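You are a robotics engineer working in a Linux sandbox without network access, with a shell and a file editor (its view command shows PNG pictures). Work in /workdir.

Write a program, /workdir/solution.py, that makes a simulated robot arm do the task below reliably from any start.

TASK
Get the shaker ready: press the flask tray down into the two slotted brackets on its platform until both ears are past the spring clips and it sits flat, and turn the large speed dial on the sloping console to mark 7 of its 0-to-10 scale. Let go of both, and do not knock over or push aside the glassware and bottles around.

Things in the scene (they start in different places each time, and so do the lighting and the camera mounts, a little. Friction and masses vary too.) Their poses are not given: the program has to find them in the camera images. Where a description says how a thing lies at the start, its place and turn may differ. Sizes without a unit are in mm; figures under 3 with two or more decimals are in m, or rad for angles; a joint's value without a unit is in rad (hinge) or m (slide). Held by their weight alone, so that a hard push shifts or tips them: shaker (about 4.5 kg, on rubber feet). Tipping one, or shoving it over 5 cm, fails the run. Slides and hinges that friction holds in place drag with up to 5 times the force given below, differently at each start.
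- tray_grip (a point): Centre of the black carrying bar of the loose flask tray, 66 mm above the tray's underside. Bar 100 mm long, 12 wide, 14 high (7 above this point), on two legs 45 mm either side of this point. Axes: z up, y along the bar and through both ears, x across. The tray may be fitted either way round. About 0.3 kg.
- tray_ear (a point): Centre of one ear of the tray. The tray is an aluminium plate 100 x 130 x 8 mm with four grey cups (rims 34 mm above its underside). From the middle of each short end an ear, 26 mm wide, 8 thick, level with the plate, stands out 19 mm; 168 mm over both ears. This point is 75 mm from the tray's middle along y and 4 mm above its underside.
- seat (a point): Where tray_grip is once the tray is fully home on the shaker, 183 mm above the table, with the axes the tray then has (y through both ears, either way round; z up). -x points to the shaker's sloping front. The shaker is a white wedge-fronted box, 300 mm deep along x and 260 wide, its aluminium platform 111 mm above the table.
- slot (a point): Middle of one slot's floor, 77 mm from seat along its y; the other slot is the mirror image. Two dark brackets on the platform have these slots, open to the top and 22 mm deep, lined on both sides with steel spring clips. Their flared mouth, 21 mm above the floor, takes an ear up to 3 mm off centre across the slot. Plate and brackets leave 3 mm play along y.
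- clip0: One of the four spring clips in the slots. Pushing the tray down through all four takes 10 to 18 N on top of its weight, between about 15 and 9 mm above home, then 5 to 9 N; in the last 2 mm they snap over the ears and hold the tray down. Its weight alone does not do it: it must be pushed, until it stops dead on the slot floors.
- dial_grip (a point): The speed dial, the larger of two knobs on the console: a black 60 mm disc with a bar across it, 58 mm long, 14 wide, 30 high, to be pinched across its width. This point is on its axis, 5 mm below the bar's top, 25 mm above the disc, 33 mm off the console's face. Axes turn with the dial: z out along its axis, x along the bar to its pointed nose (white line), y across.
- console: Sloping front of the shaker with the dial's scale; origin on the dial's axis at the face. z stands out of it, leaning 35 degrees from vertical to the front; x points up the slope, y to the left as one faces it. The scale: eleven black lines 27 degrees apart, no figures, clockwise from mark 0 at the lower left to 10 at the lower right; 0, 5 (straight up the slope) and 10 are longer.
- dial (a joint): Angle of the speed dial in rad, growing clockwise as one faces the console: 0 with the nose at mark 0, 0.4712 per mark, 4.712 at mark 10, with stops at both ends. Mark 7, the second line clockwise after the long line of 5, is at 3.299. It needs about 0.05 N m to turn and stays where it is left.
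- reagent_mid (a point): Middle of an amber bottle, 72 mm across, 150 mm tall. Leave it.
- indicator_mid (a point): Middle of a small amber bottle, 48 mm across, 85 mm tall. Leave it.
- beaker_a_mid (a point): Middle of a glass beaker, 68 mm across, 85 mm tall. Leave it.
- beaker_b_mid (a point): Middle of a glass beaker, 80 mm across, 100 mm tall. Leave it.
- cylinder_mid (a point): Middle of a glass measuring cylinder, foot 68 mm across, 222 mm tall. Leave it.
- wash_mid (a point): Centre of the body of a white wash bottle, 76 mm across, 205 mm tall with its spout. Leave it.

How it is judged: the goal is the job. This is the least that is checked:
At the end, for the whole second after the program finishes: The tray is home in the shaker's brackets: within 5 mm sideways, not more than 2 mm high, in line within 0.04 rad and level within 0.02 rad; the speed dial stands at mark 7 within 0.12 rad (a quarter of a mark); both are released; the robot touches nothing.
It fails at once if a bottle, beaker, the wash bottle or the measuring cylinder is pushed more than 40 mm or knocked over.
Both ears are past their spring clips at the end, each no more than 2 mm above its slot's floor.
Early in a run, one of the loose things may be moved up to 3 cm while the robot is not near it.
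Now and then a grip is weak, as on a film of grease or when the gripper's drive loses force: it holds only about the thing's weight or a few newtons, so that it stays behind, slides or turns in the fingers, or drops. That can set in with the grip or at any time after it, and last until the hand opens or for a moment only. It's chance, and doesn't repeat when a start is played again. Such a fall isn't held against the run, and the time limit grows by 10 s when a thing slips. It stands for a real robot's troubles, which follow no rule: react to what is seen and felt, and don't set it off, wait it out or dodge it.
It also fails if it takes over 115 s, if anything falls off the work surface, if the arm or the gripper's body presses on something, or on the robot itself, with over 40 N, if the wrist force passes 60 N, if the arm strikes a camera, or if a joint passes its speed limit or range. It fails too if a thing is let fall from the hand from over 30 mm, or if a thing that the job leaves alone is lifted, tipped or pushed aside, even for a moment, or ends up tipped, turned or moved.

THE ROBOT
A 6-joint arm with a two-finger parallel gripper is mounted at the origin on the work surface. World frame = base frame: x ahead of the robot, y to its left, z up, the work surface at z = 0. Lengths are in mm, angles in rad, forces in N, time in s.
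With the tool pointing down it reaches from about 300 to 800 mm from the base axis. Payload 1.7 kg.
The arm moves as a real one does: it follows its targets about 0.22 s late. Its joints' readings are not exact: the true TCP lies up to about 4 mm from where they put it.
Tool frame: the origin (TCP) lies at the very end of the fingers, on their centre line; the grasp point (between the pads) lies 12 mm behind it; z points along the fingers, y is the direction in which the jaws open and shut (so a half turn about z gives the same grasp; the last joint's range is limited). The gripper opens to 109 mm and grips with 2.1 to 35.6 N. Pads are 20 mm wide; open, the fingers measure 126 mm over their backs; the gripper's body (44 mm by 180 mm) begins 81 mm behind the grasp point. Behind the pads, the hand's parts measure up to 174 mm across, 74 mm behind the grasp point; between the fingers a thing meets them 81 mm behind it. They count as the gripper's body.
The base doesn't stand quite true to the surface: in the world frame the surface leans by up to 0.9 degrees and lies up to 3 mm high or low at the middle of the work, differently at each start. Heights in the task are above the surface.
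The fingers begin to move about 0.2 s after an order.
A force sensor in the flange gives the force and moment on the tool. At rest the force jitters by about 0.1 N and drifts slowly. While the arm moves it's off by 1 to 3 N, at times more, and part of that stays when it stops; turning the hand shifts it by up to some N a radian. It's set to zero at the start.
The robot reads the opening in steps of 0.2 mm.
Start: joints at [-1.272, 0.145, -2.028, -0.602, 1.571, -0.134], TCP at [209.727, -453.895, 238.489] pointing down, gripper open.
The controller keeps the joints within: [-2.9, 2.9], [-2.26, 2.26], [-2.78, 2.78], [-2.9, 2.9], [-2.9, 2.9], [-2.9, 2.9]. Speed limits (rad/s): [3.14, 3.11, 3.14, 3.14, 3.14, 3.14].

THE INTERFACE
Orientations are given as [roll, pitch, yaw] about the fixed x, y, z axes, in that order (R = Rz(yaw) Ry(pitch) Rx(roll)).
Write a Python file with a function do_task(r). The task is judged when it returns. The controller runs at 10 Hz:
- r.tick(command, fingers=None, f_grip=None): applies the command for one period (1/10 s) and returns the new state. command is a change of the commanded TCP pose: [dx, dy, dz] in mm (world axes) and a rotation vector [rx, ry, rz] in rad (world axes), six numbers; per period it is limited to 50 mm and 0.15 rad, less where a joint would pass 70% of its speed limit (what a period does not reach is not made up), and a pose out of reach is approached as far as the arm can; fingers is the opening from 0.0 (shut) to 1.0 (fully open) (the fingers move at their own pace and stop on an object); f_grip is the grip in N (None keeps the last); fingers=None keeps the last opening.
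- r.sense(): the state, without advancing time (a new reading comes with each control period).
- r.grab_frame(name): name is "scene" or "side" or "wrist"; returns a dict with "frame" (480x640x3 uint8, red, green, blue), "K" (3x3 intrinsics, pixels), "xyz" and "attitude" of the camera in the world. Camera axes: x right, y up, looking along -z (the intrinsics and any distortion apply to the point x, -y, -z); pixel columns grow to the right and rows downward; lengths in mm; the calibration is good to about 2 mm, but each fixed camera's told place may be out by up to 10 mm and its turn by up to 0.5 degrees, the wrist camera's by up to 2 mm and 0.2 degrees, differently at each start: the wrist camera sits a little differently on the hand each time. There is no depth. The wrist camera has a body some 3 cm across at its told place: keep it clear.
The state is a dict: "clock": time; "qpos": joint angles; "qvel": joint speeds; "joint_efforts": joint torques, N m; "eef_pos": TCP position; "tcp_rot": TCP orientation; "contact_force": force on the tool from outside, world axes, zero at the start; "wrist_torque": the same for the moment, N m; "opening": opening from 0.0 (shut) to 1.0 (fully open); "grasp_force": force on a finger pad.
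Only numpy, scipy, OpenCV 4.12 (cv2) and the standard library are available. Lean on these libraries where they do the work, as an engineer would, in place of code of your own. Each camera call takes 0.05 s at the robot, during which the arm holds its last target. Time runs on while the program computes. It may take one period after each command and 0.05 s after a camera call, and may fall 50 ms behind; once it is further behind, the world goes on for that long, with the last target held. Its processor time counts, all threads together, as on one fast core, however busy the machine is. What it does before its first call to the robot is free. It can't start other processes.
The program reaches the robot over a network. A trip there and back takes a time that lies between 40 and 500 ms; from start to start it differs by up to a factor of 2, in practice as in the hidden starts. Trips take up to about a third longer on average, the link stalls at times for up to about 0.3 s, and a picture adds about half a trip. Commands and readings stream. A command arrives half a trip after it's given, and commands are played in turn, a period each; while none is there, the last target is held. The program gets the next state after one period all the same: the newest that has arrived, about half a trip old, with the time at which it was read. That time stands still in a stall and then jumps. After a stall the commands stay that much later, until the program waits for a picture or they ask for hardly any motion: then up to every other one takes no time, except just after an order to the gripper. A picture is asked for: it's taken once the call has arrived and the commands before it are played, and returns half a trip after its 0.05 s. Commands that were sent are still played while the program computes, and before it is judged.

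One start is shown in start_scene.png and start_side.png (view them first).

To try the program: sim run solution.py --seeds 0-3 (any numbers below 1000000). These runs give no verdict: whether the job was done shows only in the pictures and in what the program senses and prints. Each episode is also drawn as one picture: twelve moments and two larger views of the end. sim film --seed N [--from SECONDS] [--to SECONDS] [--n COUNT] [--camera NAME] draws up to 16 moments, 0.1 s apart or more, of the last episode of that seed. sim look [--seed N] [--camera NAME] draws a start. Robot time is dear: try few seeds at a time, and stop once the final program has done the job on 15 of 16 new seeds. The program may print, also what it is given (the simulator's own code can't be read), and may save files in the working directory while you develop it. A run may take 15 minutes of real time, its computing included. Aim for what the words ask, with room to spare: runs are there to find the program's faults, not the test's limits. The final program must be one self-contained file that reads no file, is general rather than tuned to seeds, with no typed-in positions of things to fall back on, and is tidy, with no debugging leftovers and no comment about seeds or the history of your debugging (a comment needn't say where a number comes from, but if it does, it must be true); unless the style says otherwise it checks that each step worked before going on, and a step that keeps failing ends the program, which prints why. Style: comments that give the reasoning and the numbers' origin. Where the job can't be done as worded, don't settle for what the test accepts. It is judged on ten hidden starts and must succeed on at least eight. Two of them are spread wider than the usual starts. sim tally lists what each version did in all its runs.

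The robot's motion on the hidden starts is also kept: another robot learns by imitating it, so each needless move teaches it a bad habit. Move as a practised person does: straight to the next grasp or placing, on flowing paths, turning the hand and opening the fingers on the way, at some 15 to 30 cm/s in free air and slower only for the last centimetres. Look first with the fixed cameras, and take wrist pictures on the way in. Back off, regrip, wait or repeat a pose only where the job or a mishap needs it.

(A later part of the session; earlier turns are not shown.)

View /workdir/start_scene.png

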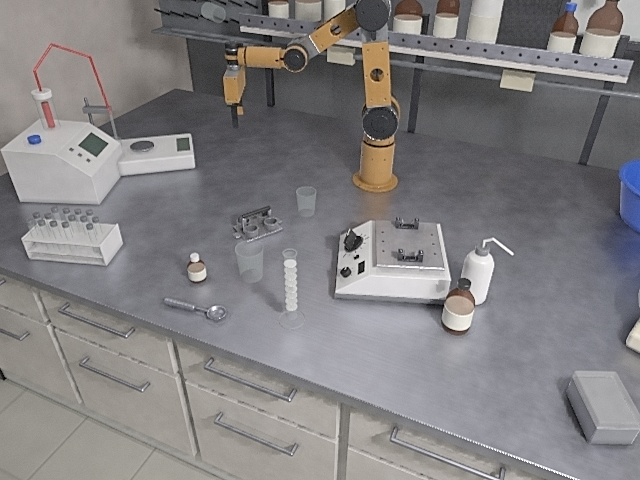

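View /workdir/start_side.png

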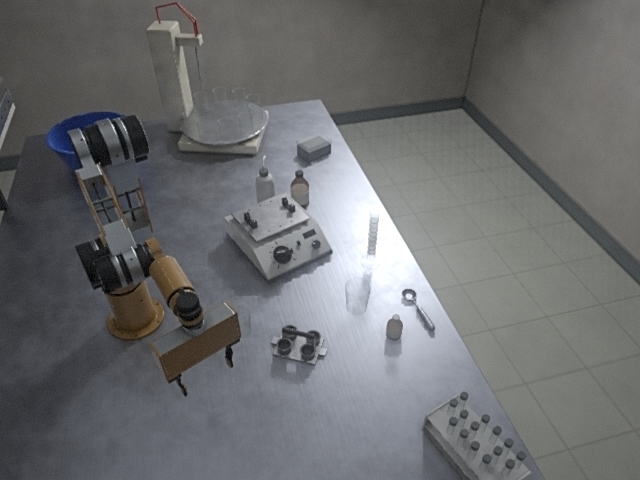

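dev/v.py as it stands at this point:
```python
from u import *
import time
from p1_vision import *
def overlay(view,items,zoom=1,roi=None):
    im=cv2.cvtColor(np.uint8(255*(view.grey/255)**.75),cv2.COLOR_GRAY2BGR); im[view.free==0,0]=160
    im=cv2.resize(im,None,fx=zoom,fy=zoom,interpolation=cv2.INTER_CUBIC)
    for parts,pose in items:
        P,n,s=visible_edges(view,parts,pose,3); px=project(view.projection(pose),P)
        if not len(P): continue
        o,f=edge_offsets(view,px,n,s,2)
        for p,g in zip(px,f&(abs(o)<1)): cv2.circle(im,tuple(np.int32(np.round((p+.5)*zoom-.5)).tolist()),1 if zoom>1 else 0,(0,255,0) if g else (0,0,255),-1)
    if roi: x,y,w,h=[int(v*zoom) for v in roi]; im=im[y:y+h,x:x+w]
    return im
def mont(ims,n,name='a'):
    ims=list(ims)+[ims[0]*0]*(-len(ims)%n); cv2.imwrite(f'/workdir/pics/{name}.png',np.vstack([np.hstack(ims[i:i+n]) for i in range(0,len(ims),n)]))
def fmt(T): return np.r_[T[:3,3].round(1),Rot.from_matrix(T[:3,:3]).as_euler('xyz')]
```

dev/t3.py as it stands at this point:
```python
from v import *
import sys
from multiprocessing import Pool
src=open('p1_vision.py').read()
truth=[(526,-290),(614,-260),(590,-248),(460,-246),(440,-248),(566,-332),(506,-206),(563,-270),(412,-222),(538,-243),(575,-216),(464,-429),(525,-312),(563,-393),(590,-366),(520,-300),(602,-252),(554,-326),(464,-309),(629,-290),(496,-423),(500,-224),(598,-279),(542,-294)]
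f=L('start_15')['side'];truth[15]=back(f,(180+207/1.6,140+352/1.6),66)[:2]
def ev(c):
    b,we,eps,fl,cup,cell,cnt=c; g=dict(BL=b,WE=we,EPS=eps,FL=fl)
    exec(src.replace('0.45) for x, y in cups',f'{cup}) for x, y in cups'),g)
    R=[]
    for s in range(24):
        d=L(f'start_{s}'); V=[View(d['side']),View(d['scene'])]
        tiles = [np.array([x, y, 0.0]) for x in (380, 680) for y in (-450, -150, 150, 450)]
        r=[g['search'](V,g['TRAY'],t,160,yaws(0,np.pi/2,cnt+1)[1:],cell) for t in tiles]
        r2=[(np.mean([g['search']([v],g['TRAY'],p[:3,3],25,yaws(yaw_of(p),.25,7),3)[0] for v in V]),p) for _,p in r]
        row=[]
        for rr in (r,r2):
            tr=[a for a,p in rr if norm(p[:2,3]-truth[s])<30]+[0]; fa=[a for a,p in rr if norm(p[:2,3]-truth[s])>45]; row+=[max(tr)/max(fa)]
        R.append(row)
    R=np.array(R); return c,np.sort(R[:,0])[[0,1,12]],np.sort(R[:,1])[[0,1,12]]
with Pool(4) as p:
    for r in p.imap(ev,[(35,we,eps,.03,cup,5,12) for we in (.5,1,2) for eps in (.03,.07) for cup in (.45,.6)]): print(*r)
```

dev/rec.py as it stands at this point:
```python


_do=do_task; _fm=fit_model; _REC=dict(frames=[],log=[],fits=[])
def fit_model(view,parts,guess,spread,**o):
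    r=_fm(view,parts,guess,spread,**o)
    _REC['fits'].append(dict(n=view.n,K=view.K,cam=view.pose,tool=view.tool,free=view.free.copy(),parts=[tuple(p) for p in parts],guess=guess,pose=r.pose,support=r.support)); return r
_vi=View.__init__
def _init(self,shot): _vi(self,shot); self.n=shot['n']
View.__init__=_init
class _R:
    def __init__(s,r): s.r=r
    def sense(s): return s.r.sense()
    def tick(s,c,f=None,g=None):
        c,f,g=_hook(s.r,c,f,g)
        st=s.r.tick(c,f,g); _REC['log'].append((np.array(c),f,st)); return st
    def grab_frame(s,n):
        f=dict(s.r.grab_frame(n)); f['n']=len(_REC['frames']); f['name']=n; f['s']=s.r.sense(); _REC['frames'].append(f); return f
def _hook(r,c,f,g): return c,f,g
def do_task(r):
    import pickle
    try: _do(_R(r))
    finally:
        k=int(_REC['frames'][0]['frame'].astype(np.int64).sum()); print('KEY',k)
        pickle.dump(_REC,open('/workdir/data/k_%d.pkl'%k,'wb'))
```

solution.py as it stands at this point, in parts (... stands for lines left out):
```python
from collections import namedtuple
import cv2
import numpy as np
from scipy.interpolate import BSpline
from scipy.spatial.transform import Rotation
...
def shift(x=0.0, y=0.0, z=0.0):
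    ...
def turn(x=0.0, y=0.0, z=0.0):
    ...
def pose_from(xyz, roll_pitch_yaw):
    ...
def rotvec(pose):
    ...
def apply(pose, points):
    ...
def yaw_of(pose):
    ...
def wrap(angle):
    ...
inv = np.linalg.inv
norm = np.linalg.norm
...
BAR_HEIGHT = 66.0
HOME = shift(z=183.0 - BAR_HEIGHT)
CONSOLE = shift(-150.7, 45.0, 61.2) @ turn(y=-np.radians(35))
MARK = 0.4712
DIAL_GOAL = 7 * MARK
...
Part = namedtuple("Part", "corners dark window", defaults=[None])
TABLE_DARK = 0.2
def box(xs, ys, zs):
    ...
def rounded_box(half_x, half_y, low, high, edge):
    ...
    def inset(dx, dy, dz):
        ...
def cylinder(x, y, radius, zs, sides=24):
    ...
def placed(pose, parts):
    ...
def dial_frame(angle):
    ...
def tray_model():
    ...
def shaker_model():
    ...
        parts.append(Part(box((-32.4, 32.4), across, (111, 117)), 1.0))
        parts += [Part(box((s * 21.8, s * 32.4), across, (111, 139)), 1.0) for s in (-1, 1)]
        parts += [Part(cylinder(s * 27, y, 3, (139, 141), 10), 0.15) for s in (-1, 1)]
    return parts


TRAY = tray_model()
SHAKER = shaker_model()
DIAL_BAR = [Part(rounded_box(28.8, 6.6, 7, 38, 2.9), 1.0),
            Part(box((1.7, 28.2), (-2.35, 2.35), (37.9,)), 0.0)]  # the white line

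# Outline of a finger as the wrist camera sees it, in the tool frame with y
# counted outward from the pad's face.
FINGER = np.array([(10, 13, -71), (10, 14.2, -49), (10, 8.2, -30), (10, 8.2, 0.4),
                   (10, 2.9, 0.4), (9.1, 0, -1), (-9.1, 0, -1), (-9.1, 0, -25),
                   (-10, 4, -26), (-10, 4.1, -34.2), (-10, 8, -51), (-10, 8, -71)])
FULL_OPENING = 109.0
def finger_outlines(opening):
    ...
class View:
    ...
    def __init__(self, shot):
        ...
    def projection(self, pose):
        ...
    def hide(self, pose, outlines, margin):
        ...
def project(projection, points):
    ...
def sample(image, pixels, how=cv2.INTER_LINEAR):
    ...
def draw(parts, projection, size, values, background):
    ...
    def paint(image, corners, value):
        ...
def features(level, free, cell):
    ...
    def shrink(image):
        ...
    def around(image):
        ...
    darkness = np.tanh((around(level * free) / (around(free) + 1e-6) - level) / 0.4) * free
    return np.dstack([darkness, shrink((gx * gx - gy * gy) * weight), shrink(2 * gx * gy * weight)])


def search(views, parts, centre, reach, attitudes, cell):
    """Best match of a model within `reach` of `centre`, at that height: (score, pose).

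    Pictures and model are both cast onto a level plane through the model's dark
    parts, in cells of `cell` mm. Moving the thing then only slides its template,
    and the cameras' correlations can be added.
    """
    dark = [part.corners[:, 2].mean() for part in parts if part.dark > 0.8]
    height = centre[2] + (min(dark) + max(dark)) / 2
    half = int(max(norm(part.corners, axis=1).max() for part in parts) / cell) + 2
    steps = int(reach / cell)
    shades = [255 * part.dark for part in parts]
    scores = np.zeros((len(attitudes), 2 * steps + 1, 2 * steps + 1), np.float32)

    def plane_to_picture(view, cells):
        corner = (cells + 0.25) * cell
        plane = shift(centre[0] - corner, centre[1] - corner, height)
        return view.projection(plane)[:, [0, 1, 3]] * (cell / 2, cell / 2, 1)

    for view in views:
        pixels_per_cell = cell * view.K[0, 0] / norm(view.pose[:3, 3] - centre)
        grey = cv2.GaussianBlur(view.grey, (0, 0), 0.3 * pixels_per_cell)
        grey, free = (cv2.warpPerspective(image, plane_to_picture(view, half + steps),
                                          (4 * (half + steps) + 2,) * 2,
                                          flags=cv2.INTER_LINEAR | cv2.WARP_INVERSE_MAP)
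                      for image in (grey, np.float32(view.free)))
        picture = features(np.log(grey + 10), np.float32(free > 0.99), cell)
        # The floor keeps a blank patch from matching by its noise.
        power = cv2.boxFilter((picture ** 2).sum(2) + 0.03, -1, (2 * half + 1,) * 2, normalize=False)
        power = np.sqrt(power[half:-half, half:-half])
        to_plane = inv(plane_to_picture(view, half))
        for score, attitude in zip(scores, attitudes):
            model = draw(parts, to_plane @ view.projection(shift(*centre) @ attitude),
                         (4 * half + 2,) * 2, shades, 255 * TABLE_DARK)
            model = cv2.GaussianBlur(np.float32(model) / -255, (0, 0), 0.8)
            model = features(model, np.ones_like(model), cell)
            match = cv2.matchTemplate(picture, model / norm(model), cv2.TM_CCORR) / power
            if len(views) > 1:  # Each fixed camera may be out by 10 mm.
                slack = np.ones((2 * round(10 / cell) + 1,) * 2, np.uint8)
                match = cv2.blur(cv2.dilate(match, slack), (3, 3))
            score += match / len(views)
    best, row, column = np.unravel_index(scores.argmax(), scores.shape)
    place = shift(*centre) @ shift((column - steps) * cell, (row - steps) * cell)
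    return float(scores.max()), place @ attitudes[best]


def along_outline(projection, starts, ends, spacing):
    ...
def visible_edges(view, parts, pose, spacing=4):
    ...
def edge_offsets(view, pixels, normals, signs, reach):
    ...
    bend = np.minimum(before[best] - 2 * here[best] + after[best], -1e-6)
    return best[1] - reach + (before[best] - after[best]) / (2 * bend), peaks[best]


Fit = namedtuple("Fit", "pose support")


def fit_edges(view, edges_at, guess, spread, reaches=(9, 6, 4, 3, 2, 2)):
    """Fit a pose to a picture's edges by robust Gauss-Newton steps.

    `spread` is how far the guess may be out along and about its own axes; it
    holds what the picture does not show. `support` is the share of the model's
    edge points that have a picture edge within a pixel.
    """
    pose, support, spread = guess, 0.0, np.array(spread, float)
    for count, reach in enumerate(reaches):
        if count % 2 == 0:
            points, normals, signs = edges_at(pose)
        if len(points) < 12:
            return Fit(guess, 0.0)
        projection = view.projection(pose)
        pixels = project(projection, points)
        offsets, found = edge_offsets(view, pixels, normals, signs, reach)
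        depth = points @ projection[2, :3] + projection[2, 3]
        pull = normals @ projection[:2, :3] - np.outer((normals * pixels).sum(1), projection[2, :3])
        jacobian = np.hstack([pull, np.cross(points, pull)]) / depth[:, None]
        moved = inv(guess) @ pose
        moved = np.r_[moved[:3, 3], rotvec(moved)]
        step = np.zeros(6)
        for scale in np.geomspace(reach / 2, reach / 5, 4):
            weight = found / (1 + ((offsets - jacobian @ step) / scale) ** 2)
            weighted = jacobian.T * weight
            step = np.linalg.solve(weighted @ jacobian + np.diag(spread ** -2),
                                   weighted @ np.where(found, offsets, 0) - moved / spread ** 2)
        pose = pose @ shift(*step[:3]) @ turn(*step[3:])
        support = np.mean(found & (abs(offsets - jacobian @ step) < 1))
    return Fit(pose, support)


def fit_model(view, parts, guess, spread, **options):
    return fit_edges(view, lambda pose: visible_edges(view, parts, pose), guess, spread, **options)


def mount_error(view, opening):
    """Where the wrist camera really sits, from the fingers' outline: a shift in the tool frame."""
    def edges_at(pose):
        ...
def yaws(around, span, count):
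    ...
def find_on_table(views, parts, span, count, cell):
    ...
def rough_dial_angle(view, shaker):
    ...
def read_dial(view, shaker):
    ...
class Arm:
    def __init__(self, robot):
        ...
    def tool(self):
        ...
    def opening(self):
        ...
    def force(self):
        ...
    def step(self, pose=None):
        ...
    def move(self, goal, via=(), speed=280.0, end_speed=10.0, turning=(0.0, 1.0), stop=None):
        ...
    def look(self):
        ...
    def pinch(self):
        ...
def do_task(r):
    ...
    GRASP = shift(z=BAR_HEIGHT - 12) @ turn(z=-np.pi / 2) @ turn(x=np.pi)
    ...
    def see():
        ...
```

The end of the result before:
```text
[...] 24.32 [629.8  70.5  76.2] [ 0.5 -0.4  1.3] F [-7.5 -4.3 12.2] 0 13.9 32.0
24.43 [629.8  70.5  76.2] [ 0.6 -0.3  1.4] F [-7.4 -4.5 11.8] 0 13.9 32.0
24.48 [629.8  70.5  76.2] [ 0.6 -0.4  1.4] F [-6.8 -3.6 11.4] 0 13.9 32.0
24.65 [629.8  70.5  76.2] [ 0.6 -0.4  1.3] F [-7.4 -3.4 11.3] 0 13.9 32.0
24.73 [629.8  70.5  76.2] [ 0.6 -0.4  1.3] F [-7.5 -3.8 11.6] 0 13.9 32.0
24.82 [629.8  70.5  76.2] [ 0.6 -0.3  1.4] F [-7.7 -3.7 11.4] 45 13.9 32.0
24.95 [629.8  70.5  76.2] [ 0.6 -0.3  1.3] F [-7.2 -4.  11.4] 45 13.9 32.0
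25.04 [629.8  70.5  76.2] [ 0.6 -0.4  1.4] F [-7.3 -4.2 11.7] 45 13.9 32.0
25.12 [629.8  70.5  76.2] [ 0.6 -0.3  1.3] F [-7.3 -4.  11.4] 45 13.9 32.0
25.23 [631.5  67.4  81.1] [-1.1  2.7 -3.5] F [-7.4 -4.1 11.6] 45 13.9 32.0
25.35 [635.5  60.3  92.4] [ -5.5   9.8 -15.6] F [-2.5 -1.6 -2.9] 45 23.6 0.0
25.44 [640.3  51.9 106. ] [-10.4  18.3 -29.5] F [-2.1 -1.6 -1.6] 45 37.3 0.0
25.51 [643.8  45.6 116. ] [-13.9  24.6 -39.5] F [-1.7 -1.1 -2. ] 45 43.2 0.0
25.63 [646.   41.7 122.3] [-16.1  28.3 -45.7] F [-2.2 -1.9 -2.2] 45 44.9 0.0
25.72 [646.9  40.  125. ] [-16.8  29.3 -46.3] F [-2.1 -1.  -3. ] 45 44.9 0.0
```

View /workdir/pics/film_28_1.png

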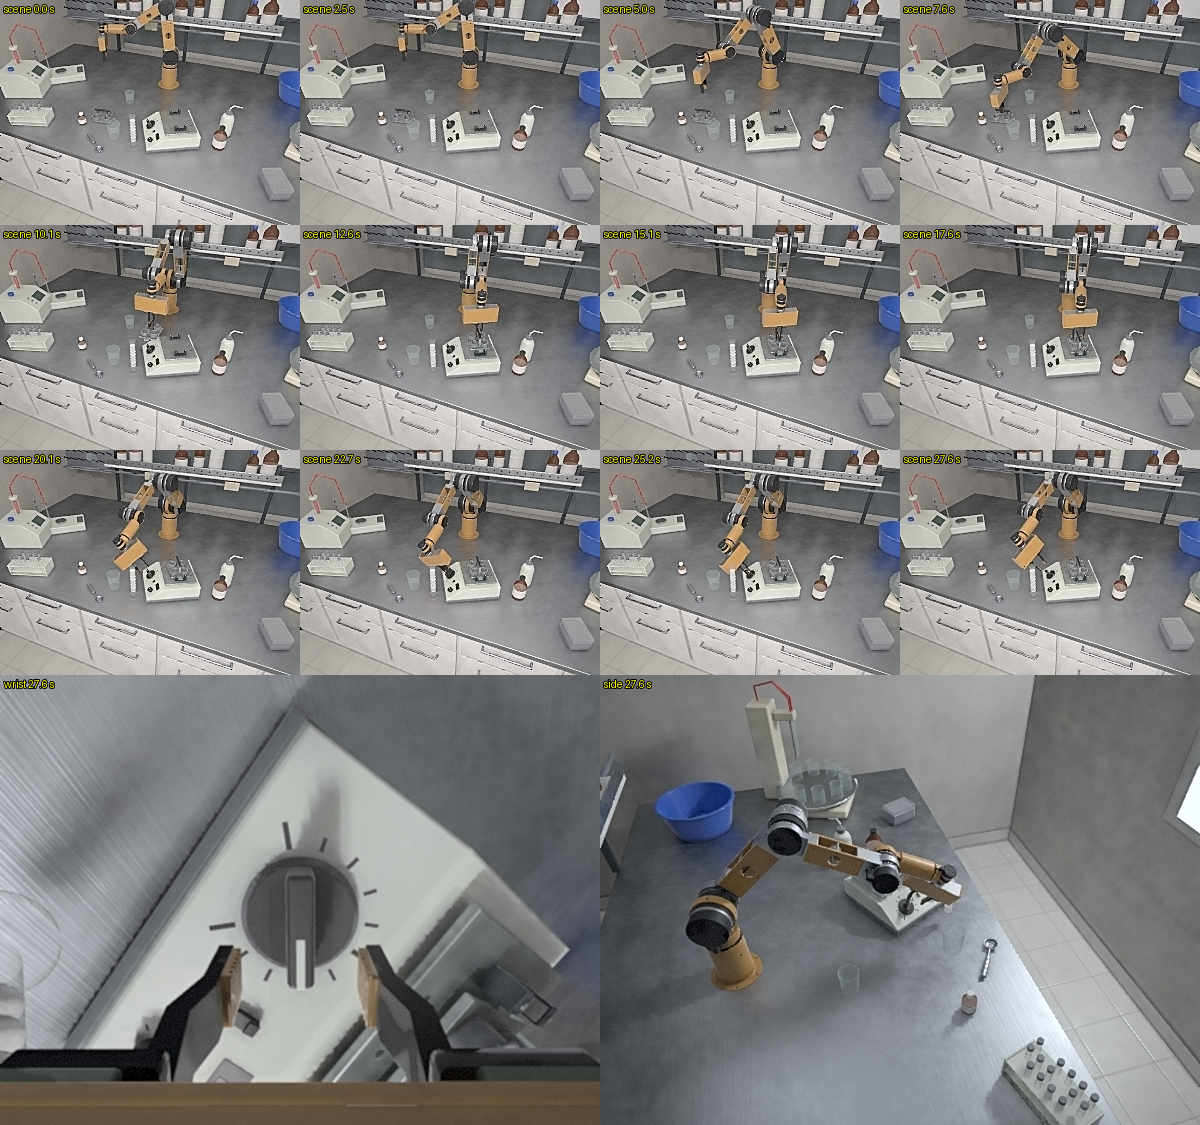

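```bash
cd /workdir/dev; cat > t4.py <<'E'
from v import *
# cylinder tops and beaker B rims read off the side montages
cy=[(294,108),(762,126),(1208,113),(1670,123),(341,567),(758,572),(1235,580),(1679,553),(314,980),(758,1025),(1226,1014),(1667,1037),(330,117),(782,145),(1213,117),(1652,136),(314,562),(773,562),(1219,567),(1668,591),(316,1012),(748,1022),(1218,1017),(1676,1000)]
bk={1:(768,228),2:(1227,238),3:(1660,235),4:(325,705),9:(747,1128),10:(1218,1145),11:(1662,1135),12:(308,232),13:(775,263),14:(1191,240),15:(1642,250),16:(348,693),18:(1202,707),19:(1685,693),20:(336,1157),21:(749,1152),22:(1213,1147),23:(1659,1148),8:(293,1143)}
for s in range(24):
    d=L(f'start_{s}'); V=[View(d['side']),View(d['scene'])]; b,S=find_on_table(V,SHAKER,np.pi,30,12)
    _,S=search(V[:1],SHAKER,S[:3,3],25,yaws(yaw_of(S),.05,5),3)
    c=lambda p:(180+p[0]%448/1.6,140+p[1]%448/1.6)
    C=back(d['side'],c(cy[s]),222); B=back(d['side'],c(bk.get(s,(0,0))),100)
    sweep=apply(S@CONSOLE,cylinder(0,0,93,np.arange(109,190,10),60))
    dist=lambda P,r,h:np.hypot(np.maximum(norm(sweep[:,:2]-P[:2],axis=1)-r,0),np.maximum(sweep[:,2]-h,0)).min()
    print(s,'%.2f'%b,fmt(S)[[0,1,5]],C[:2].round(),apply(inv(S),C)[:2].round(),'gap %.0f'%dist(C,18,222),B[:2].round(),apply(inv(S),B)[:2].round(),'gap %.0f'%dist(B,42,100))
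E
python3 t4.py
```

```text
0 0.44 [559.5   135.5     1.395] [749.  92.] [ -10. -194.] gap 210 [181. 899.] [685. 506.] gap 893
1 0.46 [590.5   225.      2.059] [771.  16.] [-269.  -62.] gap 0 [ 735. -134.] [-384.   41.] gap 42
2 0.41 [582.5   148.5     1.466] [800.  67.] [ -59. -225.] gap 204 [ 771. -159.] [-287. -220.] gap 145
3 0.41 [548.    228.5     1.814] [785.  25.] [-254. -181.] gap 115 [ 718. -145.] [-404.  -76.] gap 91
4 0.38 [622.5   144.      1.466] [808.  49.] [ -75. -194.] gap 170 [ 710. -193.] [-326. -122.] gap 74
5 0.51 [473.5   190.      1.604] [767.  61.] [-139. -289.] gap 232 [ 195. 1000.] [819. 251.] gap 939
6 0.45 [478.5   274.      1.651] [819.  35.] [-265. -321.] gap 255 [162. 903.] [653. 265.] gap 781
7 0.45 [585.    144.      1.568] [809.  79.] [ -64. -224.] gap 201 [164. 940.] [795. 423.] gap 961
8 0.44 [619.5   130.5     1.956] [823. 174.] [ -36. -205.] gap 201 [ 684. -153.] [-287.   47.] gap 0
9 0.45 [415.    285.5     1.956] [764.  47.] [-352. -234.] gap 185 [ 706. -104.] [-470. -123.] gap 163
10 0.38 [568.    159.      1.502] [822.  86.] [ -55. -259.] gap 235 [ 744. -146.] [-292. -196.] gap 125
11 0.38 [511.   296.5    1.43] [756.  13.] [-246. -282.] gap 216 [ 713. -128.] [-392. -259.] gap 218
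12 0.39 [561.    272.5     1.538] [809.  75.] [-189. -254.] gap 189 [ 707. -105.] [-373. -158.] gap 127
13 0.51 [506.5   180.      1.573] [794.  -9.] [-189. -287.] gap 222 [ 724. -192.] [-373. -216.] gap 173
14 0.45 [437.5   244.      2.023] [787.  60.] [-318. -234.] gap 175 [ 685. -142.] [-456.  -54.] gap 120
15 0.45 [557.   183.5    1.43] [764.  21.] [-132. -227.] gap 175 [ 694. -156.] [-317. -183.] gap 122
16 0.47 [569.    69.     1.64] [765.  49.] [ -34. -194.] gap 194 [ 762. -194.] [-275. -175.] gap 100
17 0.45 [544.     65.5     1.651] [799.  42.] [ -43. -252.] gap 235 [187. 901.] [861. 290.] gap 988
18 0.42 [578.    171.      1.466] [806.  58.] [ -89. -238.] gap 201 [ 691. -185.] [-343. -150.] gap 104
19 0.42 [537.    128.5     1.455] [764.  33.] [ -68. -237.] gap 210 [ 763. -128.] [-229. -254.] gap 171
20 0.44 [557.5    85.      1.778] [768.  71.] [ -57. -203.] gap 187 [ 722. -204.] [-317. -101.] gap 53
21 0.40 [559.5   174.      1.466] [747.  46.] [-108. -200.] gap 158 [ 681. -174.] [-333. -157.] gap 106
22 0.50 [553.5   220.5     1.849] [796.  97.] [-186. -199.] gap 135 [ 715. -135.] [-386.  -57.] gap 70
23 0.42 [498.    324.      1.491] [787.  92.] [-208. -306.] gap 240 [ 671. -180.] [-489. -213.] gap 232
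```

```bash
cd /workdir/dev; python3 - <<'E'
s=open('p1_vision.py').read()
a='''    dark = [part.corners[:, 2].mean() for part in parts if part.dark > 0.8]
    height = centre[2] + (min(dark) + max(dark)) / 2
'''
b='''    levels = [part.corners[:, 2].mean() for part in parts]
    height = centre[2] + (min(levels) + max(levels)) / 2
'''
assert a in s; s=s.replace(a,b).replace("""through the model's dark
    parts, in cells""","""through the model's
    middle, in cells""")
open('p1_vision.py','w').write(s)
E
cat > t5.py <<'E'
from v import *
exec(open('t4.py').read().split('\n')[2])
from multiprocessing import Pool
def ev(c):
  r,z0,z1,dk,cell=c; M=[Part(cylinder(0,0,r,(z0,z1)),dk)];R=[]
  for s in range(24):
    d=L(f'start_{s}'); V=[View(d['side']),View(d['scene'])]
    C=back(d['side'],(180+cy[s][0]%448/1.6,140+cy[s][1]%448/1.6),222); t=time.time()
    rr=[search(V,M,np.array([x,y,0.]),80,[np.eye(4)],cell) for x in (420,570,720,870) for y in (-250,-100,50,200,350)]
    tr=max([(a,norm(p[:2,3]-C[:2])) for a,p in rr if norm(p[:2,3]-C[:2])<35]+[(0,0)]); fa=max([(a,*p[:2,3]) for a,p in rr if norm(p[:2,3]-C[:2])>50]); R.append(tr+fa+(time.time()-t,))
  return c,np.array(R)
with Pool(4) as p:
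    for c,R in p.imap(ev,[(r,15,195,0,cell) for r in (12,14,16) for cell in (3,4)]): print(c,np.sort(R[:,0]/R[:,2])[[0,1,2,12]],R[:,0].min(),R[:,2].max(),R[:,1].mean(),R[:,5].mean())
print(R)
E
python3 t5.py
```

```text
(12, 15, 195, 0, 3) [0.    0.613 0.696 1.027] 0.0 0.18272700905799866 19.421763152704415 0.3773983418941498
(12, 15, 195, 0, 4) [0.684 0.759 0.805 1.21 ] 0.12110315263271332 0.18925067782402039 19.539261691994934 0.27080809076627094
(14, 15, 195, 0, 3) [0.    0.689 0.708 1.191] 0.0 0.1795002520084381 19.578014281006176 0.3870639403661092
(14, 15, 195, 0, 4) [0.749 0.779 0.801 1.228] 0.12682831287384033 0.18486744165420532 18.254469136976624 0.24889368812243143
(16, 15, 195, 0, 3) [0.    0.    0.    1.063] 0.0 0.168214812874794 20.077577063959787 0.3423950970172882
(16, 15, 195, 0, 4) [0.    0.    0.    1.011] 0.0 0.18285000324249268 18.122645888612258 0.25232815742492676
[[  0.132  30.096   0.138 420.    398.      0.285]
 [  0.186   9.244   0.103 484.    426.      0.272]
 [  0.131  33.025   0.173 376.    418.      0.293]
 [  0.15   32.577   0.127 420.    414.      0.251]
 [  0.13   22.861   0.151 396.    418.      0.238]
 [  0.      0.      0.134 432.    270.      0.249]
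 [  0.256   7.624   0.159 858.    120.      0.216]
 [  0.119  14.466   0.136 376.    402.      0.26 ]
 [  0.101  16.57    0.134 372.    402.      0.26 ]
 [  0.146  28.403   0.144 814.     82.      0.244]
 [  0.151  14.723   0.153 416.    422.      0.259]
 [  0.      0.      0.183 716.    -18.      0.247]
 [  0.196  29.306   0.122 870.    120.      0.25 ]
 [  0.165  24.396   0.147 622.    298.      0.26 ]
 [  0.225  25.145   0.135 842.    120.      0.258]
 [  0.156  28.053   0.142 806.     58.      0.238]
 [  0.119  29.196   0.12  448.    164.      0.237]
 [  0.206  12.044   0.137 826.    120.      0.24 ]
 [  0.159  22.628   0.129 492.    270.      0.243]
 [  0.      0.      0.154 356.    402.      0.248]
 [  0.106  28.427   0.163 388.    422.      0.256]
 [  0.117  10.769   0.171 514.    298.      0.245]
 [  0.191   8.319   0.116 416.    426.      0.25 ]
 [  0.142   7.071   0.11  396.    426.      0.255]]
```

```bash
cd /workdir/dev; cat > t6.py <<'E'
from v import *
exec(open('t4.py').read().split('\n')[2])
ims=[[],[]]
for s in range(24):
    d=L(f'start_{s}'); C=back(d['side'],(180+cy[s][0]%448/1.6,140+cy[s][1]%448/1.6),222)
    for k,n in enumerate(('side','scene')):
        u=proj(d[n],[C[0],C[1],110]); ims[k].append(cv2.resize(cv2.getRectSubPix(d[n]['frame'],(36,96),tuple(map(float,u.round()+.5))),None,fx=4,fy=4,interpolation=cv2.INTER_CUBIC)[...,::-1])
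mont(ims[0]+ims[1],12)
E
python3 t6.py
```

View /workdir/pics/a.png

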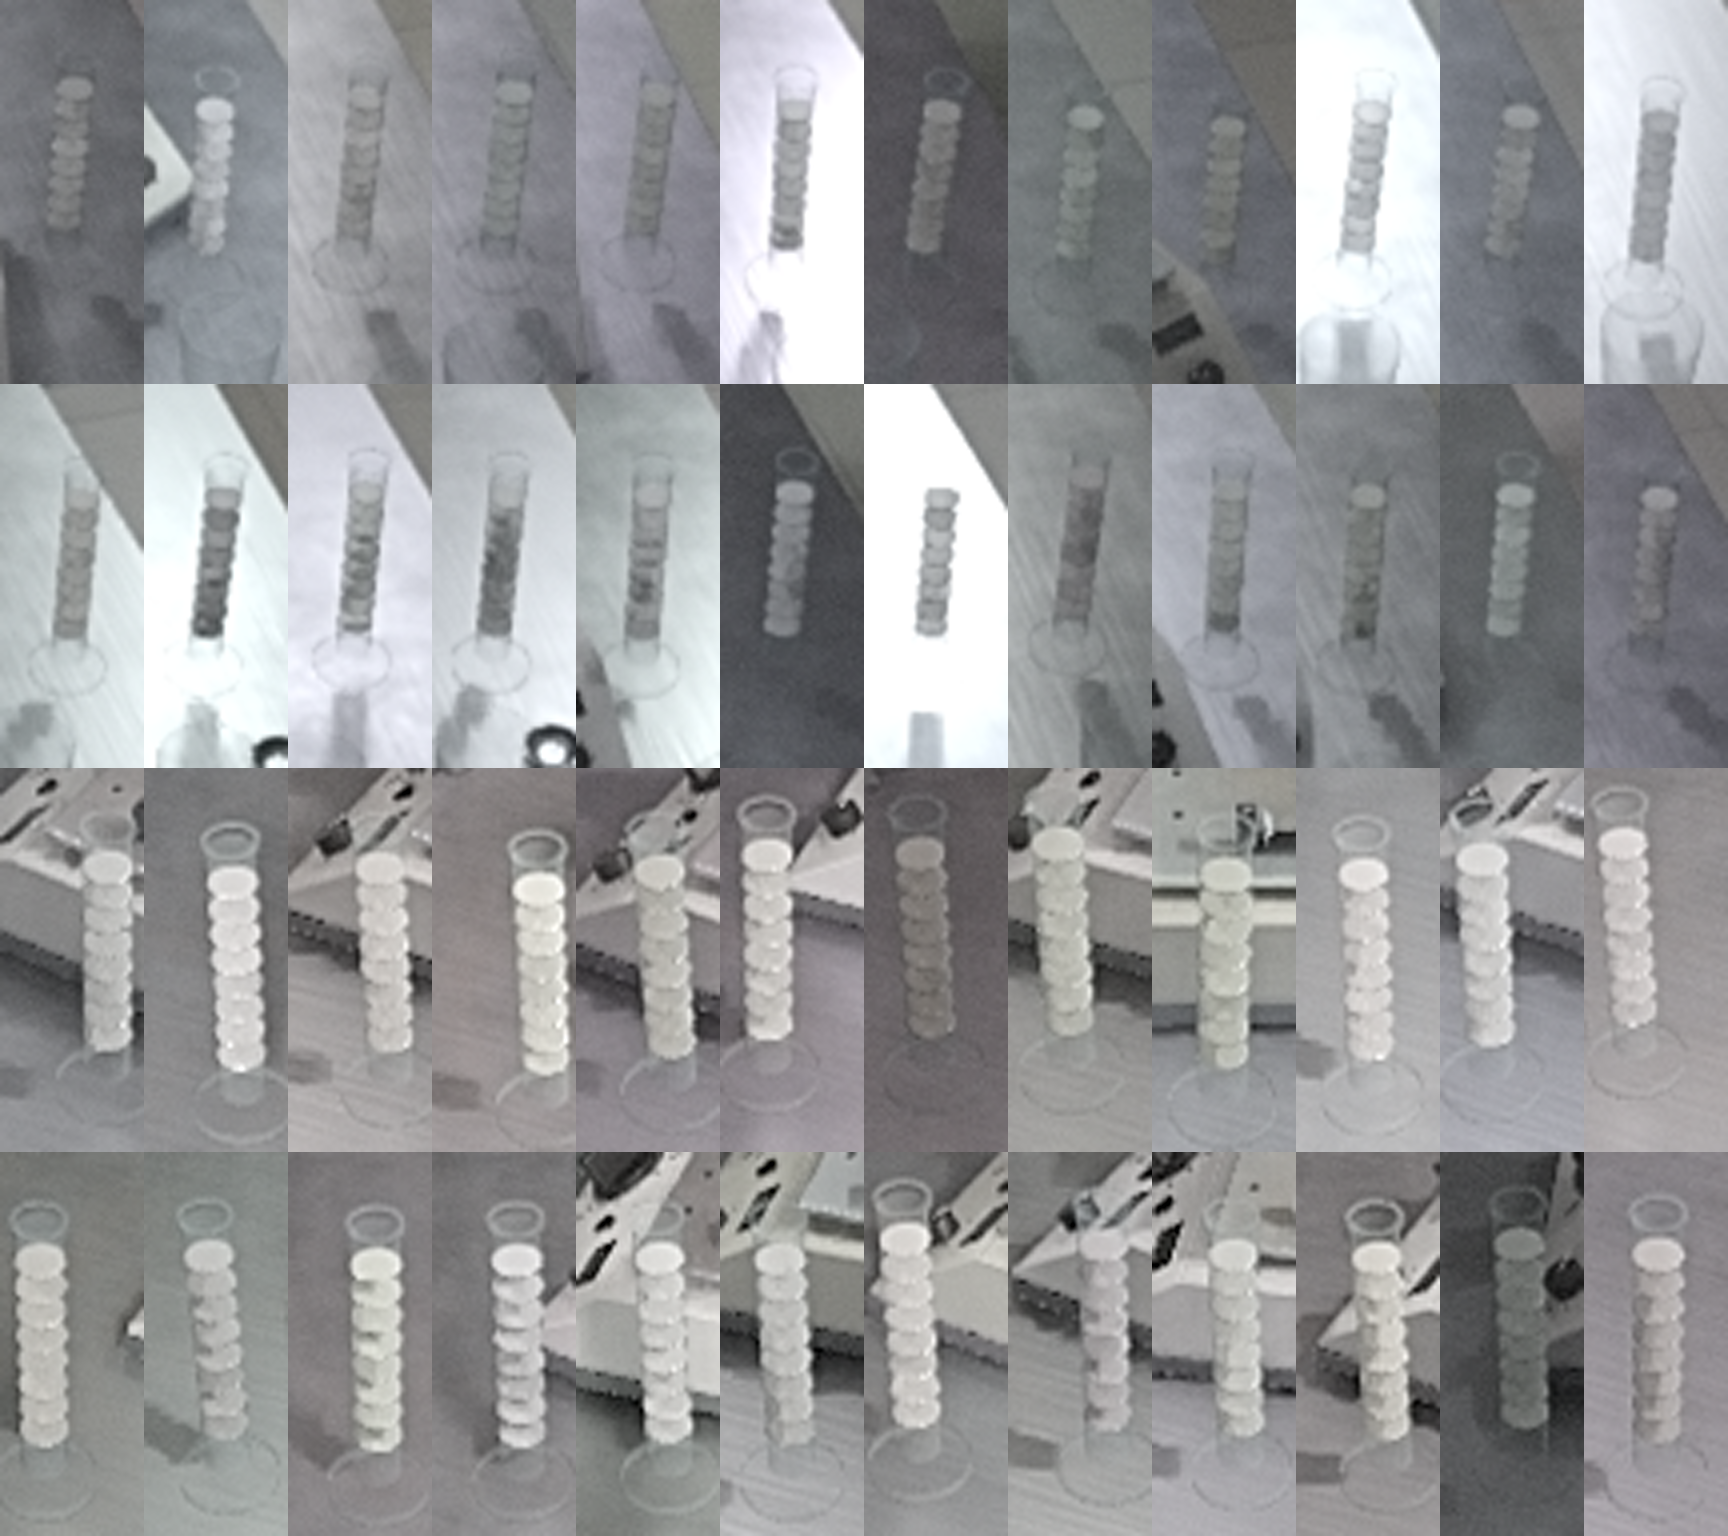

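```bash
cd /workdir/dev; cat >> p1_vision.py <<'E'


def shaker_in_fixed_view(view, guess):
    """The shaker as one fixed camera sees it, that camera's placement error included."""
    _, rough = search([view], SHAKER_BULK, guess[:3, 3], 30, yaws(yaw_of(guess), 0.05, 5), 4)
    return fit_model(view, SHAKER, rough, (10, 10, 1, 0.005, 0.005, 0.05), (3, 2, 2, 2)).pose


def find_cylinder(views, shakers):
    """The measuring cylinder's foot in the shaker frame, or None if it is not around.

    Its graduation shows as a column 30 mm wide, lighter or darker than what lies
    behind it. Working from each camera's own shaker pose cancels the camera's error.
    """
    cell, reach = 3, 480
    total = 1.0
    for view, shaker in zip(views, shakers):
        level = np.log(view.smooth + 10)
        eye = (inv(shaker) @ view.pose)[:2, 3]
        sideways = np.array([-eye[1], eye[0]]) / norm(eye)

        def layer(offset, z):
            plane = view.projection(shaker @ shift(*(offset * sideways - reach), z))
            return cv2.warpPerspective(level, plane[:, [0, 1, 3]] * (cell, cell, 1),
                                       (2 * reach // cell,) * 2,
                                       flags=cv2.INTER_LINEAR | cv2.WARP_INVERSE_MAP)

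        left, right = (np.mean([np.tanh((layer(10 * side, z) - layer(20 * side, z)) / 0.08)
                                for z in range(40, 190, 15)], 0) for side in (-1, 1))
        ridge = np.maximum(np.minimum(left, right), np.minimum(-left, -right))
        total = total * cv2.dilate(np.maximum(ridge, 0), None)
    _, score, _, place = cv2.minMaxLoc(cv2.blur(np.sqrt(total), (3, 3)))
    return np.r_[np.array(place) * cell - reach, 0.0], score, np.sqrt(total)
E
python3 - <<'E'
s=open('p1_vision.py').read()
s=s.replace("SHAKER = shaker_model()\n","SHAKER = shaker_model()\nSHAKER_BULK = [part for part in SHAKER if np.ptp(part.corners, axis=0).max() > 20]\n")
s=s.replace('''def fit_model(view, parts, guess, spread, **options):
    return fit_edges(view, lambda pose: visible_edges(view, parts, pose), guess, spread, **options)''','''def fit_model(view, parts, guess, spread, reaches=(9, 6, 4, 3, 2, 2)):
    return fit_edges(view, lambda pose: visible_edges(view, parts, pose), guess, spread, reaches)''').replace("guess, spread, reaches=(9, 6, 4, 3, 2, 2)):\n    \"\"\"Fit","guess, spread, reaches):\n    \"\"\"Fit")
open('p1_vision.py','w').write(s)
s=open('rec.py').read().replace("spread,**o","spread,*a,**o");open('rec.py','w').write(s)
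E
cat > t5.py <<'E'
from v import *
exec(open('t4.py').read().split('\n')[2])
for s in range(24):
    d=L(f'start_{s}'); V=[View(d['side']),View(d['scene'])]; t=time.time()
    C=back(d['side'],(180+cy[s][0]%448/1.6,140+cy[s][1]%448/1.6),222)
    a,T=find_on_table(V,TRAY,np.pi/2,12,5);t0=time.time()
    b,S=find_on_table(V,SHAKER_BULK,np.pi,30,14); t1=time.time(); SS=[shaker_in_fixed_view(v,S) for v in V]; t2=time.time(); p,sc,M=find_cylinder(V,SS); t3=time.time()
    M=cv2.blur(M,(3,3));cv2.circle(M,tuple(np.int32((p[:2]+480)/3).tolist()),15,0,-1)
    print(s,'%.2f %.2f'%(a,b),fmt(T)[[0,1,5]],fmt(SS[0])[[0,1,5]],fmt(SS[1])[[0,1,5]],p[:2],apply(inv(SS[0]),C)[:2].round(),'%.2f %.2f | %.2f %.2f %.2f %.2f'%(sc,M.max(),t0-t,t1-t0,t2-t1,t3-t2))
E
python3 t5.py
```

```text
0 0.39 0.44 [ 521.5   -295.       0.488] [559.1   136.3     1.411] [541.5   129.9     1.415] [  24. -201.] [ -13. -194.] 0.85 0.70 | 0.64 0.99 0.05 0.08
1 0.33 0.44 [ 615.    -261.5      0.226] [591.3   227.6     2.045] [602.5   238.9     2.069] [-264.  -72.] [-270.  -63.] 0.87 0.69 | 0.63 1.03 0.05 0.07
2 0.42 0.41 [ 585.    -250.       1.345] [581.3   147.3     1.466] [575.3   147.      1.466] [ -36. -231.] [ -57. -226.] 0.93 0.69 | 0.67 0.96 0.05 0.06
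3 0.39 0.42 [ 461.5   -240.      -0.226] [548.4   229.1     1.812] [551.7   243.7     1.811] [-234. -201.] [-255. -181.] 0.80 0.51 | 0.58 0.96 0.05 0.06
4 0.37 0.40 [ 435.    -246.5      0.631] [622.4   145.8     1.455] [612.2   135.8     1.461] [ -48. -204.] [ -74. -195.] 0.89 0.53 | 0.62 1.00 0.06 0.07
5 0.41 0.51 [ 560.    -340.      -0.262] [475.5   193.4     1.597] [470.1   172.4     1.605] [-141. -285.] [-140. -288.] 0.99 0.68 | 0.67 1.05 0.05 0.06
6 0.40 0.46 [ 501.5   -205.      -0.857] [479.5   275.7     1.654] [469.7   256.5     1.674] [-261. -315.] [-268. -319.] 0.97 0.68 | 0.65 1.02 0.05 0.06
7 0.39 0.45 [ 556.5   -275.      -0.226] [584.6   145.7     1.565] [578.8   141.9     1.552] [ -60. -228.] [ -64. -225.] 0.76 0.45 | 0.65 1.01 0.05 0.06
8 0.41 0.44 [ 415.    -220.      -0.631] [621.3   131.1     1.946] [637.    148.8     1.947] [ -39. -201.] [ -34. -203.] 0.57 0.52 | 0.57 0.97 0.05 0.06
9 0.44 0.44 [ 538.5   -248.5     -0.416] [416.4   285.1     1.941] [426.4   280.9     1.944] [-339. -237.] [-347. -238.] 0.96 0.65 | 0.61 0.95 0.05 0.06
10 0.36 0.39 [ 573.5   -220.       0.595] [565.8   158.2     1.505] [572.    145.8     1.506] [ -51. -261.] [ -55. -260.] 0.81 0.66 | 0.59 0.98 0.05 0.07
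11 0.38 0.39 [ 456.5   -430.       1.011] [512.7   298.4     1.423] [509.7  283.2    1.42] [-252. -279.] [-246. -282.] 0.99 0.71 | 0.64 1.07 0.06 0.07
12 0.42 0.40 [ 525.   -317.      0.94] [561.6   271.3     1.537] [591.4   267.2     1.517] [-189. -255.] [-188. -254.] 0.99 0.59 | 0.64 1.09 0.05 0.06
13 0.43 0.53 [ 563.5   -395.      -0.524] [506.8   179.8     1.576] [512.5   178.4     1.582] [-180. -288.] [-189. -286.] 0.86 0.51 | 0.64 1.00 0.05 0.06
14 0.40 0.45 [ 590.    -363.5     -0.524] [437.5   242.3     2.014] [447.1   259.7     2.007] [-312. -243.] [-315. -238.] 1.00 0.55 | 0.64 0.99 0.05 0.08
15 0.33 0.44 [ 490.    -308.5      0.821] [556.6   184.8     1.424] [562.9   195.7     1.436] [-129. -231.] [-132. -229.] 0.97 0.61 | 0.71 1.07 0.06 0.07
16 0.31 0.47 [ 598.5   -245.       0.298] [568.9    68.9     1.648] [574.9    84.4     1.645] [ -39. -189.] [ -35. -194.] 0.76 0.56 | 0.72 1.11 0.05 0.07
17 0.38 0.44 [ 555.    -328.5     -0.298] [542.8   67.     1.66] [557.3   68.7    1.66] [ -42. -249.] [ -47. -253.] 0.95 0.68 | 0.68 1.08 0.06 0.07
18 0.40 0.43 [ 470.    -313.5     -0.452] [579.3   171.      1.459] [586.1   160.2     1.456] [ -87. -237.] [ -87. -238.] 0.99 0.45 | 0.68 1.01 0.05 0.06
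19 0.40 0.44 [ 626.5   -295.       1.714] [536.5   129.6     1.448] [521.8   124.9     1.445] [ -39. -243.] [ -67. -238.] 0.91 0.60 | 0.64 1.01 0.05 0.06
20 0.44 0.44 [ 491.5   -428.5      0.559] [558.     85.      1.777] [560.1    92.9     1.758] [ -42. -219.] [ -58. -203.] 0.81 0.62 | 0.71 1.07 0.06 0.07
21 0.37 0.40 [ 495.    -230.       0.416] [560.    175.3     1.449] [562.    180.9     1.461] [ -99. -201.] [-106. -201.] 0.85 0.73 | 0.67 0.99 0.06 0.07
22 0.40 0.48 [ 596.5  -281.5    -0.75] [552.3   221.5     1.851] [546.3   218.5     1.858] [-180. -204.] [-187. -199.] 0.97 0.64 | 0.70 1.09 0.06 0.07
23 0.41 0.43 [ 534.5   -300.5     -0.452] [498.2   323.7     1.487] [513.6   335.      1.467] [-354.  342.] [-207. -307.] 0.72 0.67 | 0.69 1.06 0.06 0.07
```

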